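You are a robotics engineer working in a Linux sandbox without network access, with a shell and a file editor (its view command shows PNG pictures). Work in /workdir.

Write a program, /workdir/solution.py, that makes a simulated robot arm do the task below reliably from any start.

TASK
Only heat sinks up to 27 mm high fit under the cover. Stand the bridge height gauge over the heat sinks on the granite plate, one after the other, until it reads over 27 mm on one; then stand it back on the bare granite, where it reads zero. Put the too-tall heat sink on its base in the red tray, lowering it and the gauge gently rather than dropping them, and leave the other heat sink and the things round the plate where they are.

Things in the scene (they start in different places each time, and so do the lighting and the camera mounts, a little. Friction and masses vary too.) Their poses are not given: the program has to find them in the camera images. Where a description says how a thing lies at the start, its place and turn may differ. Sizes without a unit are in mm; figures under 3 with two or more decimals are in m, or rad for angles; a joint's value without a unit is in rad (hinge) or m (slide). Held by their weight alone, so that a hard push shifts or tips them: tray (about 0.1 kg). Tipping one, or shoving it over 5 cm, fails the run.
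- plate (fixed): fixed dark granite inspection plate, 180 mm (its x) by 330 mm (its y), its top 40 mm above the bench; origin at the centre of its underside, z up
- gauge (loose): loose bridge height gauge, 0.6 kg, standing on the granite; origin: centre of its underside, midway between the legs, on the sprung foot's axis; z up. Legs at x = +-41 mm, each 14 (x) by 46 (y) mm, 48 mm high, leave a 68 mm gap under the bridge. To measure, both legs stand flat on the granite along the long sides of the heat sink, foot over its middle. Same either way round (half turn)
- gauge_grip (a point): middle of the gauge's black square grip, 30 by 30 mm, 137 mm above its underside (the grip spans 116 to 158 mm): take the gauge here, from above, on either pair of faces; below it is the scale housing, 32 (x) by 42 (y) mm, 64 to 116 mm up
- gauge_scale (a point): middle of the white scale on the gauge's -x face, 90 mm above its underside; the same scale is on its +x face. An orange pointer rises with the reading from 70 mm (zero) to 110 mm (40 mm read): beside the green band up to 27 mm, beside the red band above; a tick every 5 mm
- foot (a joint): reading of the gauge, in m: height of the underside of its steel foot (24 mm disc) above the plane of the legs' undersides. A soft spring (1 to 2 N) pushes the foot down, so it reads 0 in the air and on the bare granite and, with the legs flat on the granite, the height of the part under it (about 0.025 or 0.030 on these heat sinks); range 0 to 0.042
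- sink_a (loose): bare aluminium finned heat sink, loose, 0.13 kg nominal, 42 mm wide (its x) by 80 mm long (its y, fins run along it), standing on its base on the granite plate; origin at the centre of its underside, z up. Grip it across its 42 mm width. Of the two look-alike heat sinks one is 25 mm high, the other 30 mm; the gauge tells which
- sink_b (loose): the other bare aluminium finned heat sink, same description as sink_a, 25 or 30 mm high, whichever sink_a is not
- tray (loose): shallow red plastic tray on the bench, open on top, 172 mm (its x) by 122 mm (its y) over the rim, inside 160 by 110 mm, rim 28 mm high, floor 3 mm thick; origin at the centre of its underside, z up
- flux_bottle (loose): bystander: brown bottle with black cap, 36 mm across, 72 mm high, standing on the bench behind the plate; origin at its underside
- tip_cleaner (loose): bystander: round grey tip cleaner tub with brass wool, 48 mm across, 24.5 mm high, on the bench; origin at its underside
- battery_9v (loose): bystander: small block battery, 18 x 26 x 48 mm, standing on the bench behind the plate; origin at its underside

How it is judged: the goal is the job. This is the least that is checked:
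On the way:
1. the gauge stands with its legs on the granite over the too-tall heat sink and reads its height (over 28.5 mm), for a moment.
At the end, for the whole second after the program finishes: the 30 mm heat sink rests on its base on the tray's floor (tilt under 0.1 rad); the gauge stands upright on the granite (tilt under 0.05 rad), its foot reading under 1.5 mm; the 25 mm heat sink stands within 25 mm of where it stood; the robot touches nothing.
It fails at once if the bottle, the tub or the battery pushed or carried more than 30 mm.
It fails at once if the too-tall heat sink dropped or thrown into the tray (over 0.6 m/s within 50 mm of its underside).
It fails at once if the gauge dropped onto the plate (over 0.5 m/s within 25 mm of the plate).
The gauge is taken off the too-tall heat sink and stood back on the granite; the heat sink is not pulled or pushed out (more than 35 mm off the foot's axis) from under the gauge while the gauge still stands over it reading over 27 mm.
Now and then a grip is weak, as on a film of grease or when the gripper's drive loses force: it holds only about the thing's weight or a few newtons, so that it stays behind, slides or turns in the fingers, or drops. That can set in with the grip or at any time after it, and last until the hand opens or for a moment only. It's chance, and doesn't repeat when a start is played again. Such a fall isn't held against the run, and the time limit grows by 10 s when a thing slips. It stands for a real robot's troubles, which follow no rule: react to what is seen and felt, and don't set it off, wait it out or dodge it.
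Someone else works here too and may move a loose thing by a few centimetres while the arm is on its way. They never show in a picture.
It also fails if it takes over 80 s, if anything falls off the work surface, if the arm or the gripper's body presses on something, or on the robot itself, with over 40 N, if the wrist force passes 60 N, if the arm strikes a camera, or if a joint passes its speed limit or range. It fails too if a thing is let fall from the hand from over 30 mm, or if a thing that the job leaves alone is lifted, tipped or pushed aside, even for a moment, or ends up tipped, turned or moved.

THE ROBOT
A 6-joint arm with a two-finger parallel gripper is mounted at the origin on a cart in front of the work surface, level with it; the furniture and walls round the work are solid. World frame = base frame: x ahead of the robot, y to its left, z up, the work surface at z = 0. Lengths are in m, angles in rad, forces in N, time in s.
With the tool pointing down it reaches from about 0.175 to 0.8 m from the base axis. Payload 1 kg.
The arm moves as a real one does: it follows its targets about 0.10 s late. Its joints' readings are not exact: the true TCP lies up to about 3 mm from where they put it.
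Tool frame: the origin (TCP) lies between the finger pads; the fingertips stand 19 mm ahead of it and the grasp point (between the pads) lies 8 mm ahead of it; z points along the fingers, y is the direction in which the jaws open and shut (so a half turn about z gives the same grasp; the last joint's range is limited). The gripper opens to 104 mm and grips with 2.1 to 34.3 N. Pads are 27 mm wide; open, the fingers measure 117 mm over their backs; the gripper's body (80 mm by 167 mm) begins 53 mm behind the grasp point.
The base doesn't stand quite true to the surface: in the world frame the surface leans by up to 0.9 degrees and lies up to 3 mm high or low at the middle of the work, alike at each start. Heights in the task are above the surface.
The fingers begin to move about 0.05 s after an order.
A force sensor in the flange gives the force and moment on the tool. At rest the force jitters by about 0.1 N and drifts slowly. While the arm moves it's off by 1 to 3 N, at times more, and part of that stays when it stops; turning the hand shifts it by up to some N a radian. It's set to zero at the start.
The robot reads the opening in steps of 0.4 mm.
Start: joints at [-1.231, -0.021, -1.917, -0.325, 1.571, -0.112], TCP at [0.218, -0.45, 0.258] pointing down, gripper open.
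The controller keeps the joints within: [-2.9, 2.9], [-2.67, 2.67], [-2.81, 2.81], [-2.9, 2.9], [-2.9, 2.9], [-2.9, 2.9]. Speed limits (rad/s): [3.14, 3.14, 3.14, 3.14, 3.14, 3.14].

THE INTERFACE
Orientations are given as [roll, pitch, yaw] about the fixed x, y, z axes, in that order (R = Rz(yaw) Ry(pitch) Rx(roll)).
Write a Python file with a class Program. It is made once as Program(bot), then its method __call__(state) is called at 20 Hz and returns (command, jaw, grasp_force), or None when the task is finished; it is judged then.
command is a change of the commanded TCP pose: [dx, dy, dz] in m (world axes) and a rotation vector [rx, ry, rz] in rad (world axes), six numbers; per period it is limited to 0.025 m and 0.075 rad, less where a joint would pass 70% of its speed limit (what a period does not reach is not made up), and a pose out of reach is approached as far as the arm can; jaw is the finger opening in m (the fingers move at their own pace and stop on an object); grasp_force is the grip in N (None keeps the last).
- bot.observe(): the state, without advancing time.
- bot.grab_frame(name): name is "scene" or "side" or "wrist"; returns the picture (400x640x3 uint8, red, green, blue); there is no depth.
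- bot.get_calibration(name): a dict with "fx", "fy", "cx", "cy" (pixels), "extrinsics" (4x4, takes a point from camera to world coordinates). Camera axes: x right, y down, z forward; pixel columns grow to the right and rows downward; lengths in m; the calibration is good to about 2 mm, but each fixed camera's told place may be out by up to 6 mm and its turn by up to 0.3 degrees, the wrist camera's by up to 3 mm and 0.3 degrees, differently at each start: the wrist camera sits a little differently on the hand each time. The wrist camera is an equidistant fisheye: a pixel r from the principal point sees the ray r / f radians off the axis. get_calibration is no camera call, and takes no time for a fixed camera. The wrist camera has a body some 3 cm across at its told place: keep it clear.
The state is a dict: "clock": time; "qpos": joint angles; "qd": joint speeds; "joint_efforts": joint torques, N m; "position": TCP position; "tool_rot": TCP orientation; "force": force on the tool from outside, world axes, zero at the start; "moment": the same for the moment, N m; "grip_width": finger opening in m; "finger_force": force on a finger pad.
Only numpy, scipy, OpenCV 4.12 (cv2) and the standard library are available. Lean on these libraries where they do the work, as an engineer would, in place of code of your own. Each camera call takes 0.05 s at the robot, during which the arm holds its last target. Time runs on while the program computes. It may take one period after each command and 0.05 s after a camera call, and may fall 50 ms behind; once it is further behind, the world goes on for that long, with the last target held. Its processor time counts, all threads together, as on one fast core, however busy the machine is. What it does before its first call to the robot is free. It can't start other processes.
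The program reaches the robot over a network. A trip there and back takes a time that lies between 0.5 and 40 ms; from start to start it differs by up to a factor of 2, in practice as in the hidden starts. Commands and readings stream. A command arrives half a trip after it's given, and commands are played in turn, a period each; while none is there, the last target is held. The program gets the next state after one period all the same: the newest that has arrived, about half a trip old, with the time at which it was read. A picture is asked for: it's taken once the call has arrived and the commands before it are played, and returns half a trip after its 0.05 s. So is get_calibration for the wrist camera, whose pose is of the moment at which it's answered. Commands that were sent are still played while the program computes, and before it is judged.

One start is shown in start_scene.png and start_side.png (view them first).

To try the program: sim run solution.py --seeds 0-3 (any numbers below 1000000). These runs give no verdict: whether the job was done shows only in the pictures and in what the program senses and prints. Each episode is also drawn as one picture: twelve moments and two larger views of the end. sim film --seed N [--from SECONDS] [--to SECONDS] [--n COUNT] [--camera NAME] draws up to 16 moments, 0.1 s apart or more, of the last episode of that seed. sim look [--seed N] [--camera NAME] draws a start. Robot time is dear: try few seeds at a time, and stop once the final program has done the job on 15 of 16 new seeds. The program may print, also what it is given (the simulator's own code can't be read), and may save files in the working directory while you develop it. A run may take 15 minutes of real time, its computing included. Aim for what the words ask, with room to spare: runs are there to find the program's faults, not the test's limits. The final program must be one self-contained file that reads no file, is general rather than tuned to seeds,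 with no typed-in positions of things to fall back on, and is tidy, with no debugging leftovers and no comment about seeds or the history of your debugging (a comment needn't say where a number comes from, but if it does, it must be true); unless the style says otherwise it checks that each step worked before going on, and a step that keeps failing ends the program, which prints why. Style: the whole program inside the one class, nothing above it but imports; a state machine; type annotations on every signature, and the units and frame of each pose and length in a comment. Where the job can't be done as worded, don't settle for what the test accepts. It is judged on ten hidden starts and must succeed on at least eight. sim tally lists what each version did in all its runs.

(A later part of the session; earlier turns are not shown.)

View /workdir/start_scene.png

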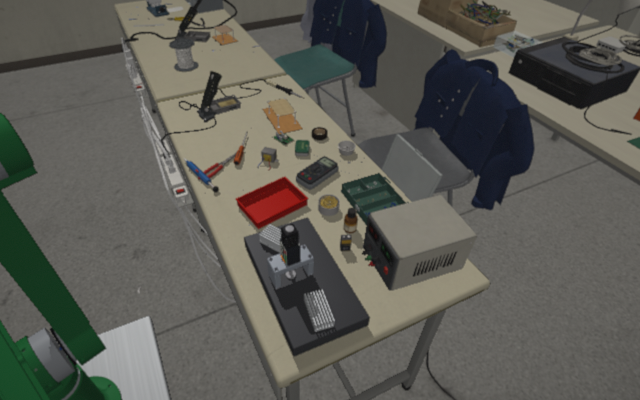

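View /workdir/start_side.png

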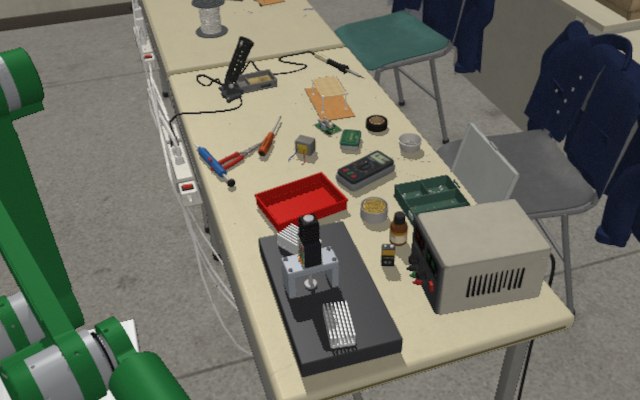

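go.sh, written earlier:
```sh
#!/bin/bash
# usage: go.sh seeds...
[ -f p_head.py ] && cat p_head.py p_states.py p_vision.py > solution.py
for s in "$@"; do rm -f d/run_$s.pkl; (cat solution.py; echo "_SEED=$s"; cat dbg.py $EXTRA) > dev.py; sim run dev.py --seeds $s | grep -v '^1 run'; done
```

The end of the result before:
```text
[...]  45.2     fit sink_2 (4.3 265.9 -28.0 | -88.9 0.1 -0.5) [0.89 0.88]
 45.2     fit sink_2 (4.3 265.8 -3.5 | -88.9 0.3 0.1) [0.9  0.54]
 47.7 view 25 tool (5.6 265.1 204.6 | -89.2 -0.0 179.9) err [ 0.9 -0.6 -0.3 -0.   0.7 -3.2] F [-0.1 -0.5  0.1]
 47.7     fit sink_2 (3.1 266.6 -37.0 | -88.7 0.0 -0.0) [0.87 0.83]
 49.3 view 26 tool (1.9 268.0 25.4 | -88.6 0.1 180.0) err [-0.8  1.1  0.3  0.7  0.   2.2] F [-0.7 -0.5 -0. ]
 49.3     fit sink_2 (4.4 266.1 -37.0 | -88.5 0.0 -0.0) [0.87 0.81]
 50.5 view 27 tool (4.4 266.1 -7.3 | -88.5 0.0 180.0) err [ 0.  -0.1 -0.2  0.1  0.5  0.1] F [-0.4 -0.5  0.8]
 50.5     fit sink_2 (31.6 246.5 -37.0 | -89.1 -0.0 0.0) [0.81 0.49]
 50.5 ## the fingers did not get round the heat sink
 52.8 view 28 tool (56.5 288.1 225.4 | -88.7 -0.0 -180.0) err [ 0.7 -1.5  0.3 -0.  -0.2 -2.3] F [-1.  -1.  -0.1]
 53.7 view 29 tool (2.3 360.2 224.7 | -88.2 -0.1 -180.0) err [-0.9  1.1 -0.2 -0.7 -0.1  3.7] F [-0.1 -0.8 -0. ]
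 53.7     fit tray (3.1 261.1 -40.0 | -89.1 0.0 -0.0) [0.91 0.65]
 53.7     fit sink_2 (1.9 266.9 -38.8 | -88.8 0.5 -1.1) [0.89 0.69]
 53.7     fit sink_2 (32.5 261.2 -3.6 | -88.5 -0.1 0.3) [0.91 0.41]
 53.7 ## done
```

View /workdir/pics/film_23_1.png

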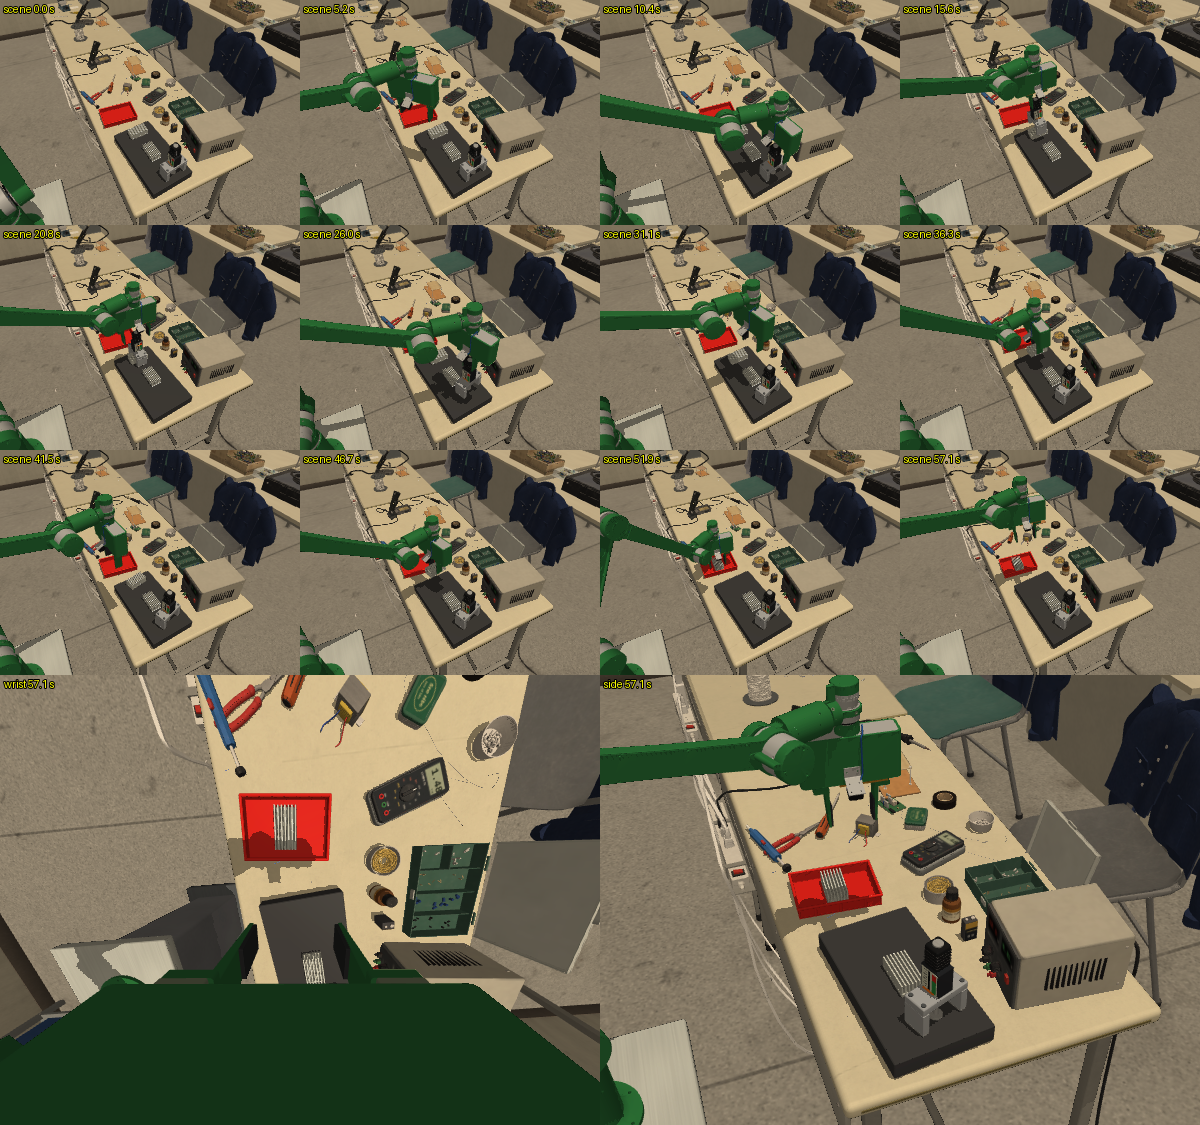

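```bash
cd /workdir; python3 u.py 2 7 9 13 19 21 22 23 24 27; python3 u.py 2 f 39.3 42.6 | awk 'NR%2'
```

View /workdir/a.png

```text
39.32 [497.1 386.2  94.8] 94.5 [-0.7 -1.3 -1.7] 0.0 41.7 28.0
39.67 [495.6 388.2  94.9] 92.3 [-0.5 -1.4 -1.9] 0.0 41.7 28.0
39.77 [495.3 389.1  94.3] 88.4 [-0.5 -0.7 -1.8] 0.0 41.7 28.0
39.87 [495.8 389.2  91.9] 83.4 [-0.4 -0.4 -1.9] 0.0 41.7 28.0
39.97 [496.8 389.   88.1] 77.8 [-0.8 -0.6 -1.1] 0.0 41.7 28.0
40.07 [497.1 388.4  82.5] 72.3 [-0.5 -0.5 -1.1] 0.0 41.7 28.0
40.17 [497.5 387.9  76.5] 67.3 [-0.3 -1.2 -1.6] 0.0 41.7 28.0
40.27 [497.9 387.6  70.9] 63.4 [-0.4 -0.7 -1.5] 0.0 41.7 28.0
40.37 [498.2 387.5  66.1] 61.2 [ 0.  -0.7 -1.8] 0.0 41.7 28.0
40.47 [498.5 387.4  62.6] 60.8 [-1.  -0.4 -1.7] 0.0 41.7 28.0
40.57 [498.6 387.4  60.9] 60.2 [-0.9 -0.5 -1.5] 0.0 41.7 28.0
40.67 [498.7 387.5  60.5] 59.3 [-0.6 -0.4 -1.2] 0.0 41.7 28.0
40.77 [498.8 387.5  60. ] 58.0 [-0.9 -0.3 -1.3] 0.0 41.7 28.0
40.87 [498.7 387.5  58.9] 56.4 [-0.4 -0.4 -1.4] 0.0 41.7 28.0
40.97 [498.7 387.5  57.4] 54.7 [-0.  -0.4 -1.9] 0.0 41.7 28.0
41.07 [498.7 387.4  55.8] 53.0 [-0.3 -1.1 -1.6] 0.0 41.7 28.0
41.17 [498.7 387.4  54. ] 51.3 [-0.7 -0.9 -1.4] 0.0 41.7 28.0
41.27 [498.7 387.4  52.3] 49.7 [-0.1 -0.8 -1.1] 0.0 41.7 28.0
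41.37 [498.6 387.4  50.6] 48.4 [-0.5 -0.8 -1.6] 0.0 41.7 28.0
41.47 [498.7 387.4  49.2] 47.5 [-0.5 -0.6 -1.8] 0.0 41.7 28.0
41.57 [498.7 387.4  47.9] 46.9 [-0.2 -1.  -1.7] 0.0 41.7 28.0
41.67 [498.6 387.4  47.1] 46.9 [-0.5 -0.7 -1.5] 0.0 41.7 28.0
41.77 [498.7 387.4  46.7] 46.9 [-1.  -0.8 -1.5] 0.0 41.7 28.0
41.87 [498.7 387.4  46.6] 46.9 [-0.8 -0.8 -1.5] 0.0 41.7 28.0
41.97 [498.7 387.5  46.7] 46.9 [-0.6 -0.7 -1.6] 0.07 41.7 28.0
42.07 [499.  387.6  47. ] 46.9 [-0.4 -0.2  0.5] 0.07 51.5 0.0
42.17 [498.9 387.6  46.9] 46.9 [-0.5 -0.8 -0.1] 0.07 67.5 0.0
42.27 [498.9 387.6  46.9] 46.9 [-0.6 -1.2  0.2] 0.07 69.7 0.0
42.37 [498.9 387.6  46.9] 47.9 [-0.4 -0.9  0.6] 0.07 70.1 0.0
42.47 [498.8 387.5  46.8] 55.4 [-0.2 -0.9  0.6] 0.07 70.1 0.0
42.57 [498.  387.   47.9] 69.3 [-0.2 -1.  -0.2] 0.07 70.1 0.0
```

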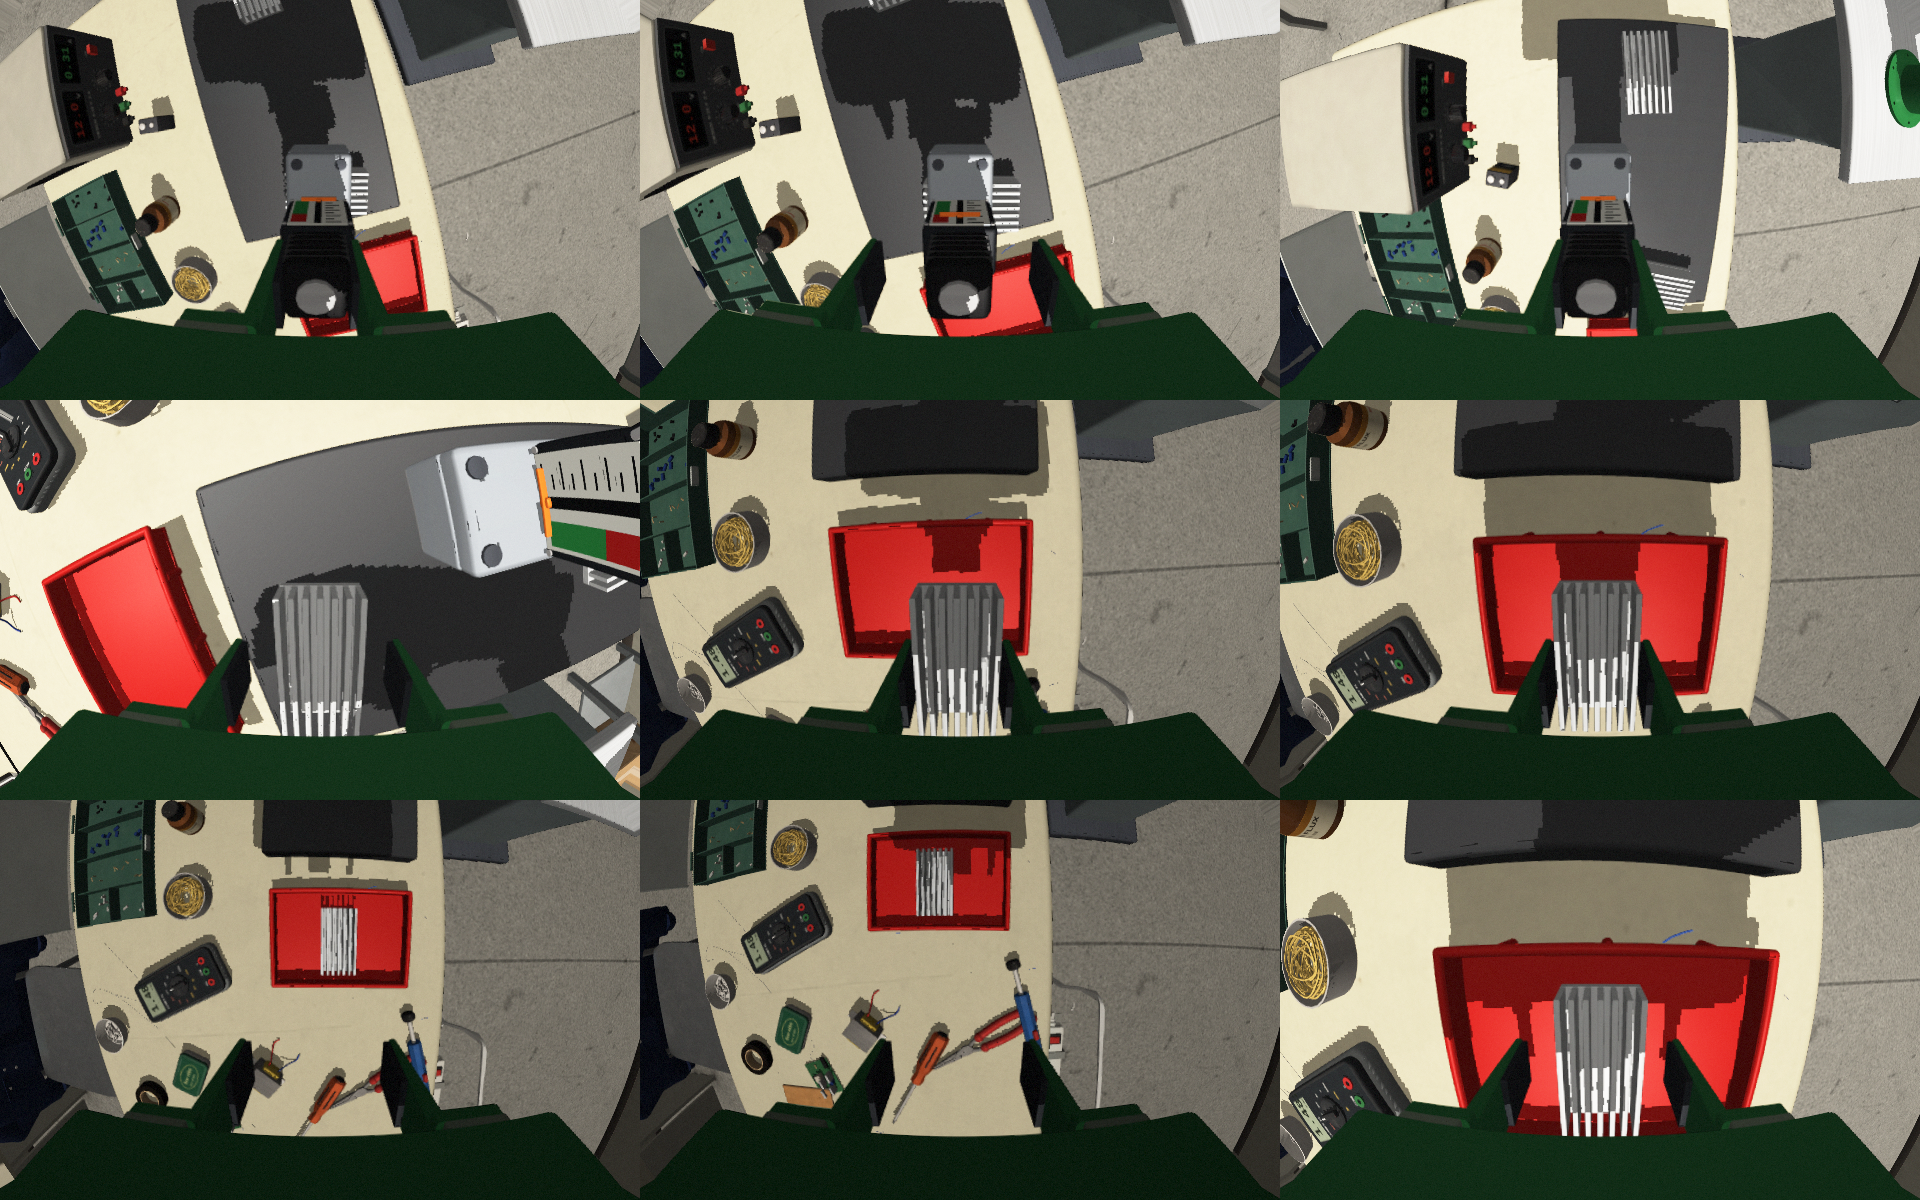

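```bash
cd /workdir; python3 - <<'E'
from ed import *
import ed
rep("""        self.untested: list""","""        self.unloaded = 0.0  # vertical wrist force just before the last grip, N
        self.untested: list""")
rep("""        unloaded = self.state["force"][2]
        yield from self.move(self.raised(self.target, 0.012)""","""        yield from self.move(self.raised(self.target, 0.012)""")
rep("if unloaded - self","if self.unloaded - self")
rep("""        self.jaw = 0.0
""","""        self.jaw, self.unloaded = 0.0, self.state["force"][2]
""")
fn('read_gauge','''
    def read_gauge(self) -> Generator[Program.Order, None, Program.State]:
        """Reads the free-standing gauge and judges the heat sink under it."""
        reading = yield from self.take_reading()
        if reading is None or not 0.022 < reading < 0.033:
            return self.setback(f"no usable reading on {self.untested[0]}", self.State.TAKE_GAUGE)
        sink = self.untested.pop(0)
        self.report(f"the gauge reads {reading * 1000:.1f} mm on {sink}")
        if reading > self.HEIGHT_LIMIT:
            self.too_tall = sink
            self.models[sink] = self.sink_model(reading)
        elif not self.untested:
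            self.report("neither heat sink reads too tall; gauging both again")
            self.untested = sorted(self.SINKS, key=lambda name: name == sink)
        return self.State.TAKE_GAUGE
''')
fn('recover_gauge','''
    def recover_gauge(self) -> Generator[Program.Order, None, Program.State]:
        """Lets go of the gauge once it is borne up, and finds it afresh, upright or leaning."""
        yield from self.put_back(self.JAW_OPEN)
        last = self.resting(self.poses["gauge"])
        views = yield from self.inspect(last)
        # Lean (rad) and height (m): on the granite, or with either leg or both on a heat sink
        stances = [(0.0, 0.0), (0.33, 0.015), (-0.33, 0.015), (0.0, self.SINK_SIZE[2])]
        found, pose = 0.0, last
        for lean, height in stances:
            around = self.nudged(self.raised(last, height), np.r_[0, 0, 0, lean * last[:3, 1]])
            rough = self.search("gauge", views, around, (0.07, 0.07), 0.9, 0.0015)
            fit, _ = self.refine("gauge", views, rough, 0.005, 0.06, reaches=(0.008, 0.005, 0.003, 0.002))
            found, pose = max((found, pose), (self.support("gauge", views, fit)[1], fit), key=lambda f: f[0])
            if found > 0.8:
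                break
        if found < 0.6:
            return self.setback("no standing gauge in sight", self.State.RECOVER_GAUGE)
        upright = self.resting(pose)
        self.poses["gauge"] = upright if self.agree(pose, upright, 0.006, 0.06) else pose
        self.track_all(views[-1], self.SINKS)
        return self.State.TAKE_GAUGE
''')
fn('take_sink','''
    def take_sink(self) -> Generator[Program.Order, None, Program.State]:
        """Grips the too-tall heat sink across its width and lifts it."""
        sink = self.too_tall
        yield from self.rise()
        self.poses[sink] = self.clearest_way(self.poses[sink])
        yield from self.move(self.tool_over(self.resting(self.poses[sink]), self.CRUISE_HEIGHT))
        if sink not in self.track_all(self.look(), ("gauge", *self.SINKS)):
            return self.setback("the heat sink is not where it was", self.State.LOCATE_SINK)
        if self.hand_room(self.poses[sink], self.poses["gauge"]) < 0.004:
            blocked = self.hand_room(self.clearest_way(self.poses[sink]), self.poses["gauge"]) < 0.004
            return self.setback("the gauge is in the hand's way",
                                self.State.TAKE_GAUGE if blocked else self.State.TAKE_SINK)
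        above = self.tool_over(self.resting(self.poses[sink]), self.CRUISE_HEIGHT)
        if not self.agree(self.target, above, 0.006, 0.05):
            yield from self.move(above, settle=0.0)
        self.jaw = self.plan_opening()
        if not (yield from self.approach(sink, self.SINK_TCP_HEIGHT, (0.032, 0.0))):
            return self.setback("the fingers did not get round the heat sink", self.State.LOCATE_SINK)
        if not (yield from self.grip(sink, self.SINK_SIZE[1])):
            return self.setback("the fingers missed the heat sink", self.State.LOCATE_SINK)
        yield from self.move(self.raised(self.target, 0.05), 0.15, self.hand_empty, settle=0.0)
        if self.hand_empty():
            return self.setback("the heat sink slipped on lifting", self.State.LOCATE_SINK)
        return self.State.PLACE_SINK
''')
fn('cruise_gap','')
fn('place_sink','''
    def place_sink(self) -> Generator[Program.Order, None, Program.State]:
        """Carries the heat sink to the middle of the tray and lowers it to the floor."""
        sink, hover = self.too_tall, 0.048  # m above the bench, clear of the rim
        self.poses["tray"] = self.clearest_way(self.poses["tray"])
        route = self.plan_route(self.poses["tray"])
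        for _ in range(4):
            aim = self.poses["tray"]
            for waypoint in (*route, self.raised(aim, hover)):
                if not (yield from self.move(self.holding(waypoint), 0.3, self.hand_empty, settle=0.0)):
                    break
            yield from self.wait(0.25)
            self.poses[sink] = self.tool_pose() @ self.in_hand
            if self.hand_empty():
                return self.setback("the heat sink slipped out on the way", self.State.LOCATE_SINK)
            if self.track("tray", self.look()) and self.agree(aim, self.poses["tray"], 0.006, 0.08):
                break
            route = []
        else:
            return self.setback("cannot line the heat sink up with the tray", self.State.PLACE_SINK)
        if not (yield from self.set_down(self.raised(self.poses["tray"], self.TRAY_FLOOR), 3.0, 0.02)):
            return self.setback("the heat sink did not meet the tray's floor as expected",
                                self.State.LOCATE_SINK if self.hand_empty() else self.State.PLACE_SINK)
        yield from self.release(0.07)
        return self.State.LOCATE_SINK
''')
rep("self.put_back(3.5, self.height_of(self.target) - 0.028, 0.062)","self.put_back(0.062)")
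rep("self.agree(pose, self.poses[sink], 0.008, 0.12)","self.agree(pose, self.poses[sink], 0.009, 0.1)")
rep("0.075 if room","0.05 if room")
fn('put_back','''
    def put_back(self, opening: float) -> Generator[Program.Order, None, None]:
        """Opens a shut hand by opening (m) or more, first lowering what it holds until it is borne up."""
        if self.jaw > 0:
            return
        if not self.hand_empty():
            yield from self.move(self.raised(self.target, -self.CARRY_HEIGHT - 0.004), 0.04,
                                 lambda: self.hand_empty() or self.state["force"][2] > self.unloaded + 1.5)
        yield from self.release(min(max(opening, self.state["grip_width"] + 0.015), self.JAW_OPEN))
''')
rep("self.make_pose(0.035 * side, 0.025 * side), 0.225","self.make_pose(0.015 * side, 0.04 * side), 0.225")
fn('still_held','''
    def gauge_held(self, view: Program.View) -> bool:
        """Whether the gauge is still seen in the fingers; updates its pose in world and hand."""
        tool = self.tool_pose()
        self.poses["gauge"] = tool @ self.in_hand
        if self.hand_empty():
            return False
        slid = [tool @ self.make_pose(z=slide) @ self.in_hand for slide in np.arange(-0.012, 0.036, 0.002)]
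        likeliest = max(slid, key=lambda pose: self.support("gauge", [view], pose)[1])
        pose, _ = self.refine("gauge", [view], likeliest, 0.003, 0.03, reaches=(0.005, 0.003, 0.002))
        if self.support("gauge", [view], pose)[1] < 0.6:
            return False
        if not self.agree(pose, self.poses["gauge"], 0.004, 0.03):
            self.poses["gauge"], self.in_hand = pose, np.linalg.inv(tool) @ pose
        return True
''')
ed.s=ed.s.replace('self.still_held("gauge", ','self.gauge_held(')
fn('set_down','''
    def set_down(self, spot: np.ndarray, force: float, early: float) -> Generator[Program.Order, None, bool]:
        """Lowers the held thing to a world pose until it is borne up by force (N).

        True if that is felt there, no more than early (m) too high.
        """
        down = self.holding(spot)
        rest = self.state["force"][2]

        def stop() -> bool:
            return self.hand_empty() or self.state["force"][2] - rest > force

        for rise, speed in ((0.005, 0.06), (-0.008, 0.018)):  # m, m/s
            if not (yield from self.move(self.raised(down, rise), speed, stop, settle=0.0)):
                return not self.hand_empty() and self.height_of(self.target) < self.height_of(down) + early
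        return False
''')
rep("self.set_down(spot, 7.0)","self.set_down(spot, 7.0, 0.012)")
rep("""                                self.State.LOCATE_SINK if self.hand_empty() else self.State.PLACE_SINK)""",
"""                                self.State.PLACE_SINK if self.still_aloft(self.poses["tray"]) else self.State.LOCATE_SINK)""")
rep("again if self.height_of(self.tool_pose() @ self.in_hand) > 0.005 else","again if self.still_aloft(spot) else")
rep('''    def gauge_held(''','''    def still_aloft(self, spot: np.ndarray) -> bool:
        """Whether the hand still holds its thing well above a world pose."""
        return not self.hand_empty() and self.height_of(self.target) > self.height_of(self.holding(spot)) + 0.008

    def gauge_held(''')
fn('track','''
    def track(self, name: str, view: Program.View) -> bool:
        """Looks for a thing near its last pose and at that height; updates the pose if it is seen."""
        last = self.poses[name]
        rough = self.search(name, [view], last, (0.06, 0.06), 0.5, 0.002 if name == "tray" else 0.0012)
        starts = [rough] if self.agree(rough, last, 0.003, 0.05) else [rough, last]
        pose = self.best_fit(name, [view], [self.refine(name, [view], start, 1e-5)[0] for start in starts])
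        in_sight, found = self.support(name, [view], pose)
        if in_sight < self.MIN_IN_SIGHT or found < self.MIN_FOUND:
            return False
        self.poses[name] = pose
        return True

    def best_fit(self, name: str, views: list[Program.View], poses: list[np.ndarray]) -> np.ndarray:
        """The world pose at which the largest share of a thing's edges in sight is found."""
        def merit(pose: np.ndarray) -> float:
            in_sight, found = self.support(name, views, pose)
            return found * in_sight / (in_sight + 0.05)

        return max(poses, key=merit)
''')
rep("[0] > 0.12 and","[0] > self.MIN_IN_SIGHT and")
rep("""    MIN_FOUND = 0.45  # share of the edges in sight that must be found for a thing to count as seen
""","""    # A thing counts as seen with this share of its edges in sight, and this share of those found.
    MIN_IN_SIGHT = 0.12
    MIN_FOUND = 0.45
""")
rep("(red + green + blue) / 3 + 10","np.minimum(red, np.minimum(green, blue)) + 20")
fn('build_models','''
    def join_edges(self, *parts: tuple[np.ndarray, float]) -> Program.Edges:
        """One model from rows of point (m, thing's frame) and normal, each lot with its weight."""
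        rows = np.vstack([part for part, _ in parts])
        weights = np.concatenate([np.full(len(part), share / len(part)) for part, share in parts])
        return self.Edges(rows[:, :3], rows[:, 3:], weights)

    def sink_model(self, height: float) -> Program.Edges:
        """Edges of the seven fin tops, at a height (m), and of the base; heat sink's frame, m."""
        fins, half_width = np.arange(-3, 4) * 0.0065, 0.0015
        sides = np.array([[x, y + side * half_width, height, 0, -side, 0]
                          for y in fins for side in (-1, 1) for x in np.linspace(-0.038, 0.038, 24)])
        ends = np.array([[end * self.SINK_SIZE[0] / 2, y, height, -end, 0, 0] for y in fins for end in (-1, 1)])
        outermost = sides[np.abs(sides[:, 1]) > fins[-1]]
        base = self.rectangle((*self.SINK_SIZE[:2], 0.002), 0.004)
        return self.join_edges((sides, 0.5), (outermost, 0.15), (ends, 0.2), (base, 0.15))

    def build_models(self) -> dict[str, Program.Edges]:
        """Edge models of the things, each in its own frame, m."""
        dark = np.array([1, 1, 1, -1, -1, -1])  # turns the normals outward
        screws = np.vstack([self.circle((x, y, self.BRIDGE_SIZE[2]), 0.004, 12)
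                            for x in (-0.041, 0.041) for y in (-0.015, 0.015)])
        cap = self.circle((0.0, 0.0, self.GRIP_SIZE[2]), 0.009, 36)
        bridge = self.rectangle(self.BRIDGE_SIZE, 0.003)
        return {
            "plate": self.join_edges((self.rectangle(self.PLATE_SIZE, 0.005) * dark, 1.0)),
            "tray": self.join_edges((self.rectangle(self.TRAY_SIZE, 0.004), 1.0)),
            "gauge": self.join_edges((bridge, 0.35), (screws * dark, 0.35), (cap, 0.3)),
            **dict.fromkeys(self.SINKS, self.sink_model(self.SINK_SIZE[2])),
        }
''')
rep("/ (red + green + 10) - 0.1, 0, 0.35)","/ (red + green + 10) - 0.1, 0, 0.5)")
save()
E
./go.sh 2 4 5 6 7 8 9 10 11; for s in 2 4 5 6 7 8 9 10 11; do echo == $s; python3 u.py $s | grep fit | sed -n '1,4p'; python3 u.py $s | grep fit | tail -4; done
```

```text
seed 2: ran (45.21 s, 5.19 s of it while the program computed)
  peaks (forces smoothed over 0.04 s; joint_speed as a share of its limit): {'wrist_N': 9.77, 'joint_speed': 0.48}; upsets: ['tray was moved 19 mm at 31.0 s']
  printed:
     18.5 s: the gauge reads 29.9 mm on sink_2
     27.4 s: the gauge reads 0.3 mm on the granite
     42.7 s: done
seed 2 drawn, picture: /workdir/pics/film_26_2.png
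seed 4: ran (44.8 s, 5.1 s of it while the program computed)
  peaks (forces smoothed over 0.04 s; joint_speed as a share of its limit): {'wrist_N': 7.71, 'joint_speed': 0.51}
  printed:
     18.8 s: the gauge reads 30.3 mm on sink_2
     28.3 s: the gauge reads 0.5 mm on the granite
     42.3 s: done
seed 4 drawn, picture: /workdir/pics/film_27_4.png
seed 5: ran (44.65 s, 5.12 s of it while the program computed)
  peaks (forces smoothed over 0.04 s; joint_speed as a share of its limit): {'wrist_N': 8.63, 'joint_speed': 0.52}
  printed:
     17.8 s: the gauge reads 30.3 mm on sink_1
     26.2 s: the gauge reads 0.5 mm on the granite
     42.3 s: done
seed 5 drawn, picture: /workdir/pics/film_28_5.png
seed 6: ran (44.0 s, 5.44 s of it while the program computed)
  peaks (forces smoothed over 0.04 s; joint_speed as a share of its limit): {'wrist_N': 9.6, 'joint_speed': 0.52}
  printed:
     18.7 s: the gauge reads 30.3 mm on sink_2
     27.9 s: the gauge reads 0.3 mm on the granite
     41.6 s: done
seed 6 drawn, picture: /workdir/pics/film_29_6.png
seed 7: ran (47.12 s, 5.12 s of it while the program computed)
  peaks (forces smoothed over 0.04 s; joint_speed as a share of its limit): {'wrist_N': 8.38, 'joint_speed': 0.5}
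  printed:
     17.1 s: the gauge reads 29.9 mm on sink_2
     25.8 s: the gauge reads -0.3 mm on the granite
     44.5 s: done
seed 7 drawn, picture: /workdir/pics/film_30_7.png
seed 8: ran (43.93 s, 5.46 s of it while the program computed)
  peaks (forces smoothed over 0.04 s; joint_speed as a share of its limit): {'wrist_N': 8.16, 'joint_speed': 0.48}; upsets: ['tray was moved 16 mm at 33.9 s']
  printed:
     13.1 s: a heat sink is not quite where it was
     18.5 s: the gauge reads 29.9 mm on sink_2
     27.5 s: the gauge reads -0.3 mm on the granite
     41.5 s: done
seed 8 drawn, picture: /workdir/pics/film_31_8.png
seed 9: ran (45.54 s, 5.03 s of it while the program computed)
  peaks (forces smoothed over 0.04 s; joint_speed as a share of its limit): {'wrist_N': 6.91, 'joint_speed': 0.5}; upsets: ['tray was moved 22 mm at 36.2 s']
  printed:
     18.9 s: the gauge reads 30.7 mm on sink_2
     28.0 s: the gauge reads 0.5 mm on the granite
     43.2 s: done
seed 9 drawn, picture: /workdir/pics/film_32_9.png
seed 10: ran (43.56 s, 5.32 s of it while the program computed)
  peaks (forces smoothed over 0.04 s; joint_speed as a share of its limit): {'wrist_N': 6.22, 'joint_speed': 0.52}
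  printed:
     17.8 s: the gauge reads 30.1 mm on sink_2
     26.4 s: the gauge reads 0.1 mm on the granite
     41.1 s: done
seed 10 drawn, picture: /workdir/pics/film_33_10.png
seed 11: ran (46.94 s, 5.22 s of it while the program computed)
  peaks (forces smoothed over 0.04 s; joint_speed as a share of its limit): {'wrist_N': 8.84, 'joint_speed': 0.52}
  printed:
     18.4 s: the gauge reads 29.9 mm on sink_2
     28.1 s: the gauge reads -0.3 mm on the granite
     44.5 s: done
seed 11 drawn, picture: /workdir/pics/film_34_11.png
== 2
  4.7     fit plate (3.1 22.4 -41.6 | -3.8 0.0 0.2) [0.92 0.96] (478.1 122.4 -1.6 | -3.8 0.0 0.2) [-2.1 -2.  -1.1]
  4.7     fit gauge (-18.0 6.8 2.8 | -28.8 -0.0 0.0) [0.83 0.95]
  4.7     fit sink_1 (2.7 -106.0 0.9 | -86.2 -0.0 0.0) [0.87 0.93]
  4.7     fit sink_2 (-16.1 122.3 4.4 | -14.3 0.0 -0.0) [0.86 0.97]
 37.1     fit tray (1.7 263.4 -40.0 | -88.7 0.0 -0.0) [0.74 0.64]
 42.7     fit tray (2.8 264.0 -40.0 | -88.8 0.0 -0.0) [1.   0.56]
 42.7     fit sink_2 (3.8 264.8 -35.2 | -88.8 -0.1 -1.1) [0.9  0.96]
 42.7     fit sink_2 (5.4 266.8 -3.7 | -89.0 -0.0 -1.6) [0.9  0.59]
== 4
  4.7     fit plate (10.6 12.8 -43.3 | 2.3 0.1 0.3) [0.94 0.93] (511.9 101.6 -3.3 | -3.7 0.1 0.3) [-1.4  0.2 -1.1]
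  4.7     fit gauge (3.0 -109.9 1.2 | -11.4 -0.0 0.0) [0.86 0.83]
  4.7     fit sink_1 (14.7 0.5 1.3 | 86.3 0.0 0.0) [0.92 0.94]
  4.7     fit sink_2 (-33.3 107.9 6.1 | -91.3 0.0 0.0) [0.88 0.91]
 36.6     fit tray (-9.8 301.5 -40.0 | 99.6 -0.0 -0.0) [0.73 0.66]
 42.3     fit tray (-11.1 302.5 -40.0 | 99.5 -0.0 -0.0) [1.   0.49]
 42.3     fit sink_2 (-12.1 301.5 -36.5 | 99.7 0.0 0.3) [0.9  0.98]
 42.3     fit sink_2 (-15.0 299.1 -3.2 | 100.5 0.1 0.3) [0.9  0.48]
== 5
  4.6     fit plate (6.9 2.2 -42.5 | -1.6 0.1 0.2) [0.92 0.97] (501.9 72.2 -2.5 | -1.6 0.1 0.2) [-1.9  2.  -0.2]
  4.6     fit gauge (-18.0 5.9 2.9 | -15.8 0.0 -0.0) [0.85 0.95]
  4.6     fit sink_1 (13.1 -98.0 4.8 | -89.2 -0.0 -0.0) [0.82 0.97]
  4.6     fit sink_2 (-2.7 111.7 1.4 | -80.1 -0.0 -0.0) [0.81 0.87]
 42.3     fit tray (-41.2 327.4 -40.0 | -86.1 -0.0 -0.0) [1.  0.5]
 42.3     fit tray (-44.2 327.2 -40.0 | -86.1 -0.0 -0.0) [1.  0.5]
 42.3     fit sink_1 (-44.2 328.9 -35.2 | -86.4 -0.1 -1.1) [0.9  0.94]
 42.3     fit sink_1 (-41.2 331.5 -2.5 | -84.9 0.1 -0.3) [0.9 0.5]
== 6
  5.0     fit plate (1.8 5.5 -39.6 | -0.4 -0.2 0.3) [0.92 0.98] (516.8 165.5 0.4 | -0.4 -0.2 0.3) [-1.9 -0.5  0.2]
  5.0     fit gauge (13.3 3.2 1.8 | 18.1 0.0 0.0) [0.88 0.9 ]
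  5.0     fit sink_1 (12.3 -107.0 0.7 | -81.8 -0.0 0.0) [0.86 0.92]
  5.0     fit sink_2 (7.9 121.7 4.7 | 3.6 -0.0 -0.0) [0.91 0.92]
 41.6     fit tray (-8.7 258.4 -40.0 | -85.6 -0.0 0.0) [1.  0.5]
 41.6     fit tray (-11.2 255.6 -40.0 | -85.7 -0.0 0.0) [1.   0.49]
 41.6     fit sink_2 (-10.7 257.2 -35.3 | -85.8 -0.0 -1.1) [0.9  0.93]
 41.6     fit sink_2 (-7.5 259.8 -4.2 | -84.6 0.2 -0.1) [0.9  0.52]
== 7
  4.6     fit plate (1.8 9.9 -41.0 | -2.0 0.2 0.1) [0.93 0.94] (476.8 84.9 -1.0 | -2.0 0.2 0.1) [-0.9 -0.8 -0.6]
  4.6     fit gauge (-9.8 107.7 1.7 | 10.9 0.0 -0.0) [0.9  0.85]
  4.6     fit sink_1 (-4.5 -105.8 0.9 | -88.6 -0.0 -0.0) [0.92 0.91]
  4.6     fit sink_2 (26.5 14.5 3.6 | 60.5 -0.0 -0.0) [0.9  0.96]
 44.5     fit gauge (22.1 125.6 0.0 | 0.0 -0.0 -0.0) [0.65 0.96]
 44.5     fit tray (-6.1 335.7 -40.0 | 85.0 0.0 0.0) [1.   0.78]
 44.5     fit sink_2 (-8.6 337.6 -32.7 | 85.4 -0.1 1.3) [0.9  0.94]
 44.5     fit sink_2 (-11.5 336.0 -3.7 | 85.1 0.1 0.3) [0.9  0.47]
== 8
  4.8     fit plate (-3.4 19.7 -41.0 | 4.2 -0.0 0.1) [0.93 0.98] (471.6 109.7 -1.0 | 4.2 -0.0 0.1) [-0.7 -1.1 -0.6]
  4.8     fit gauge (-30.0 -17.8 2.8 | 46.8 0.0 0.0) [0.81 0.96]
  4.8     fit sink_1 (9.1 -109.4 0.7 | 87.7 0.0 0.0) [0.86 0.9 ]
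  4.8     fit sink_2 (35.5 84.8 4.9 | -46.3 -0.0 0.0) [0.92 0.97]
 35.9     fit tray (6.0 286.1 -40.0 | 96.2 -0.0 0.0) [0.75 0.65]
 41.5     fit tray (8.8 284.3 -40.0 | 96.3 -0.0 0.0) [1.  0.5]
 41.5     fit sink_2 (5.3 287.5 -35.2 | 96.2 -0.2 -0.4) [0.9  0.97]
 41.5     fit sink_2 (1.9 289.0 -4.8 | 96.6 -0.1 0.1) [0.9  0.49]
== 9
  4.7     fit plate (10.0 6.1 -40.6 | 4.2 -0.3 0.1) [0.94 0.9 ] (495.0 106.1 -0.6 | 4.2 -0.3 0.1) [-2.8  0.8  0.1]
  4.7     fit gauge (44.1 -93.5 2.6 | 83.8 -0.0 0.0) [0.77 0.85]
  4.7     fit sink_1 (-19.3 110.5 1.2 | -81.9 -0.0 0.0) [0.9  0.91]
  4.7     fit sink_2 (-22.8 -36.2 4.2 | 75.0 -0.0 0.0) [0.91 0.96]
 37.7     fit tray (16.3 279.6 -40.0 | -98.4 -0.0 0.0) [0.74 0.66]
 43.2     fit tray (16.8 280.7 -40.0 | -98.1 -0.0 0.0) [1.  0.5]
 43.2     fit sink_2 (18.5 280.1 -36.0 | -98.9 0.3 -0.1) [0.9  0.93]
 43.2     fit sink_2 (14.8 277.9 -4.0 | -98.3 -0.2 -0.3) [0.9 0.5]
== 10
  4.8     fit plate (-0.3 10.1 -42.5 | 3.0 0.1 0.4) [0.95 0.97] (500.8 105.1 -2.5 | -3.0 0.1 0.4) [ 1.1 -1.6 -1.3]
  4.8     fit gauge (-14.0 5.2 2.9 | -4.8 -0.0 0.0) [0.87 0.94]
  4.8     fit sink_1 (0.3 -111.0 0.9 | -77.5 -0.0 -0.0) [0.82 0.95]
  4.8     fit sink_2 (-7.9 92.7 5.2 | -43.4 0.0 -0.0) [0.74 0.94]
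 35.5     fit tray (-20.1 297.0 -40.0 | 102.2 0.0 0.0) [0.74 0.65]
 41.1     fit tray (-21.2 297.8 -40.0 | 102.3 -0.0 -0.0) [1.  0.5]
 41.1     fit sink_2 (-21.6 297.5 -37.0 | 102.2 0.3 0.6) [0.9  0.97]
 41.1     fit sink_2 (-23.9 299.7 -3.5 | 103.4 -0.0 -1.4) [0.9  0.51]
== 11
  4.6     fit plate (15.0 14.8 -42.1 | -4.4 0.2 -0.0) [0.93 0.93] (485.0 89.8 -2.1 | -4.4 0.2 -0.0) [-3.1 -2.4 -1.4]
  4.6     fit gauge (-25.0 94.3 1.4 | 16.2 -0.0 0.0) [0.92 0.85]
  4.6     fit sink_1 (18.2 1.4 0.2 | -81.7 -0.0 -0.0) [0.92 0.98]
  4.6     fit sink_2 (-12.1 -116.3 4.2 | -14.3 -0.0 -0.0) [0.89 1.  ]
 39.0     fit tray (9.7 377.1 -40.0 | -91.2 0.0 -0.0) [0.73 0.96]
 44.5     fit tray (11.8 377.3 -40.0 | -91.3 0.0 -0.0) [1.   0.88]
 44.5     fit sink_2 (10.1 379.4 -29.1 | -91.1 0.2 -1.2) [0.9  0.96]
 44.5     fit sink_2 (14.4 381.1 -3.6 | -90.9 0.0 0.4) [0.9  0.57]
```

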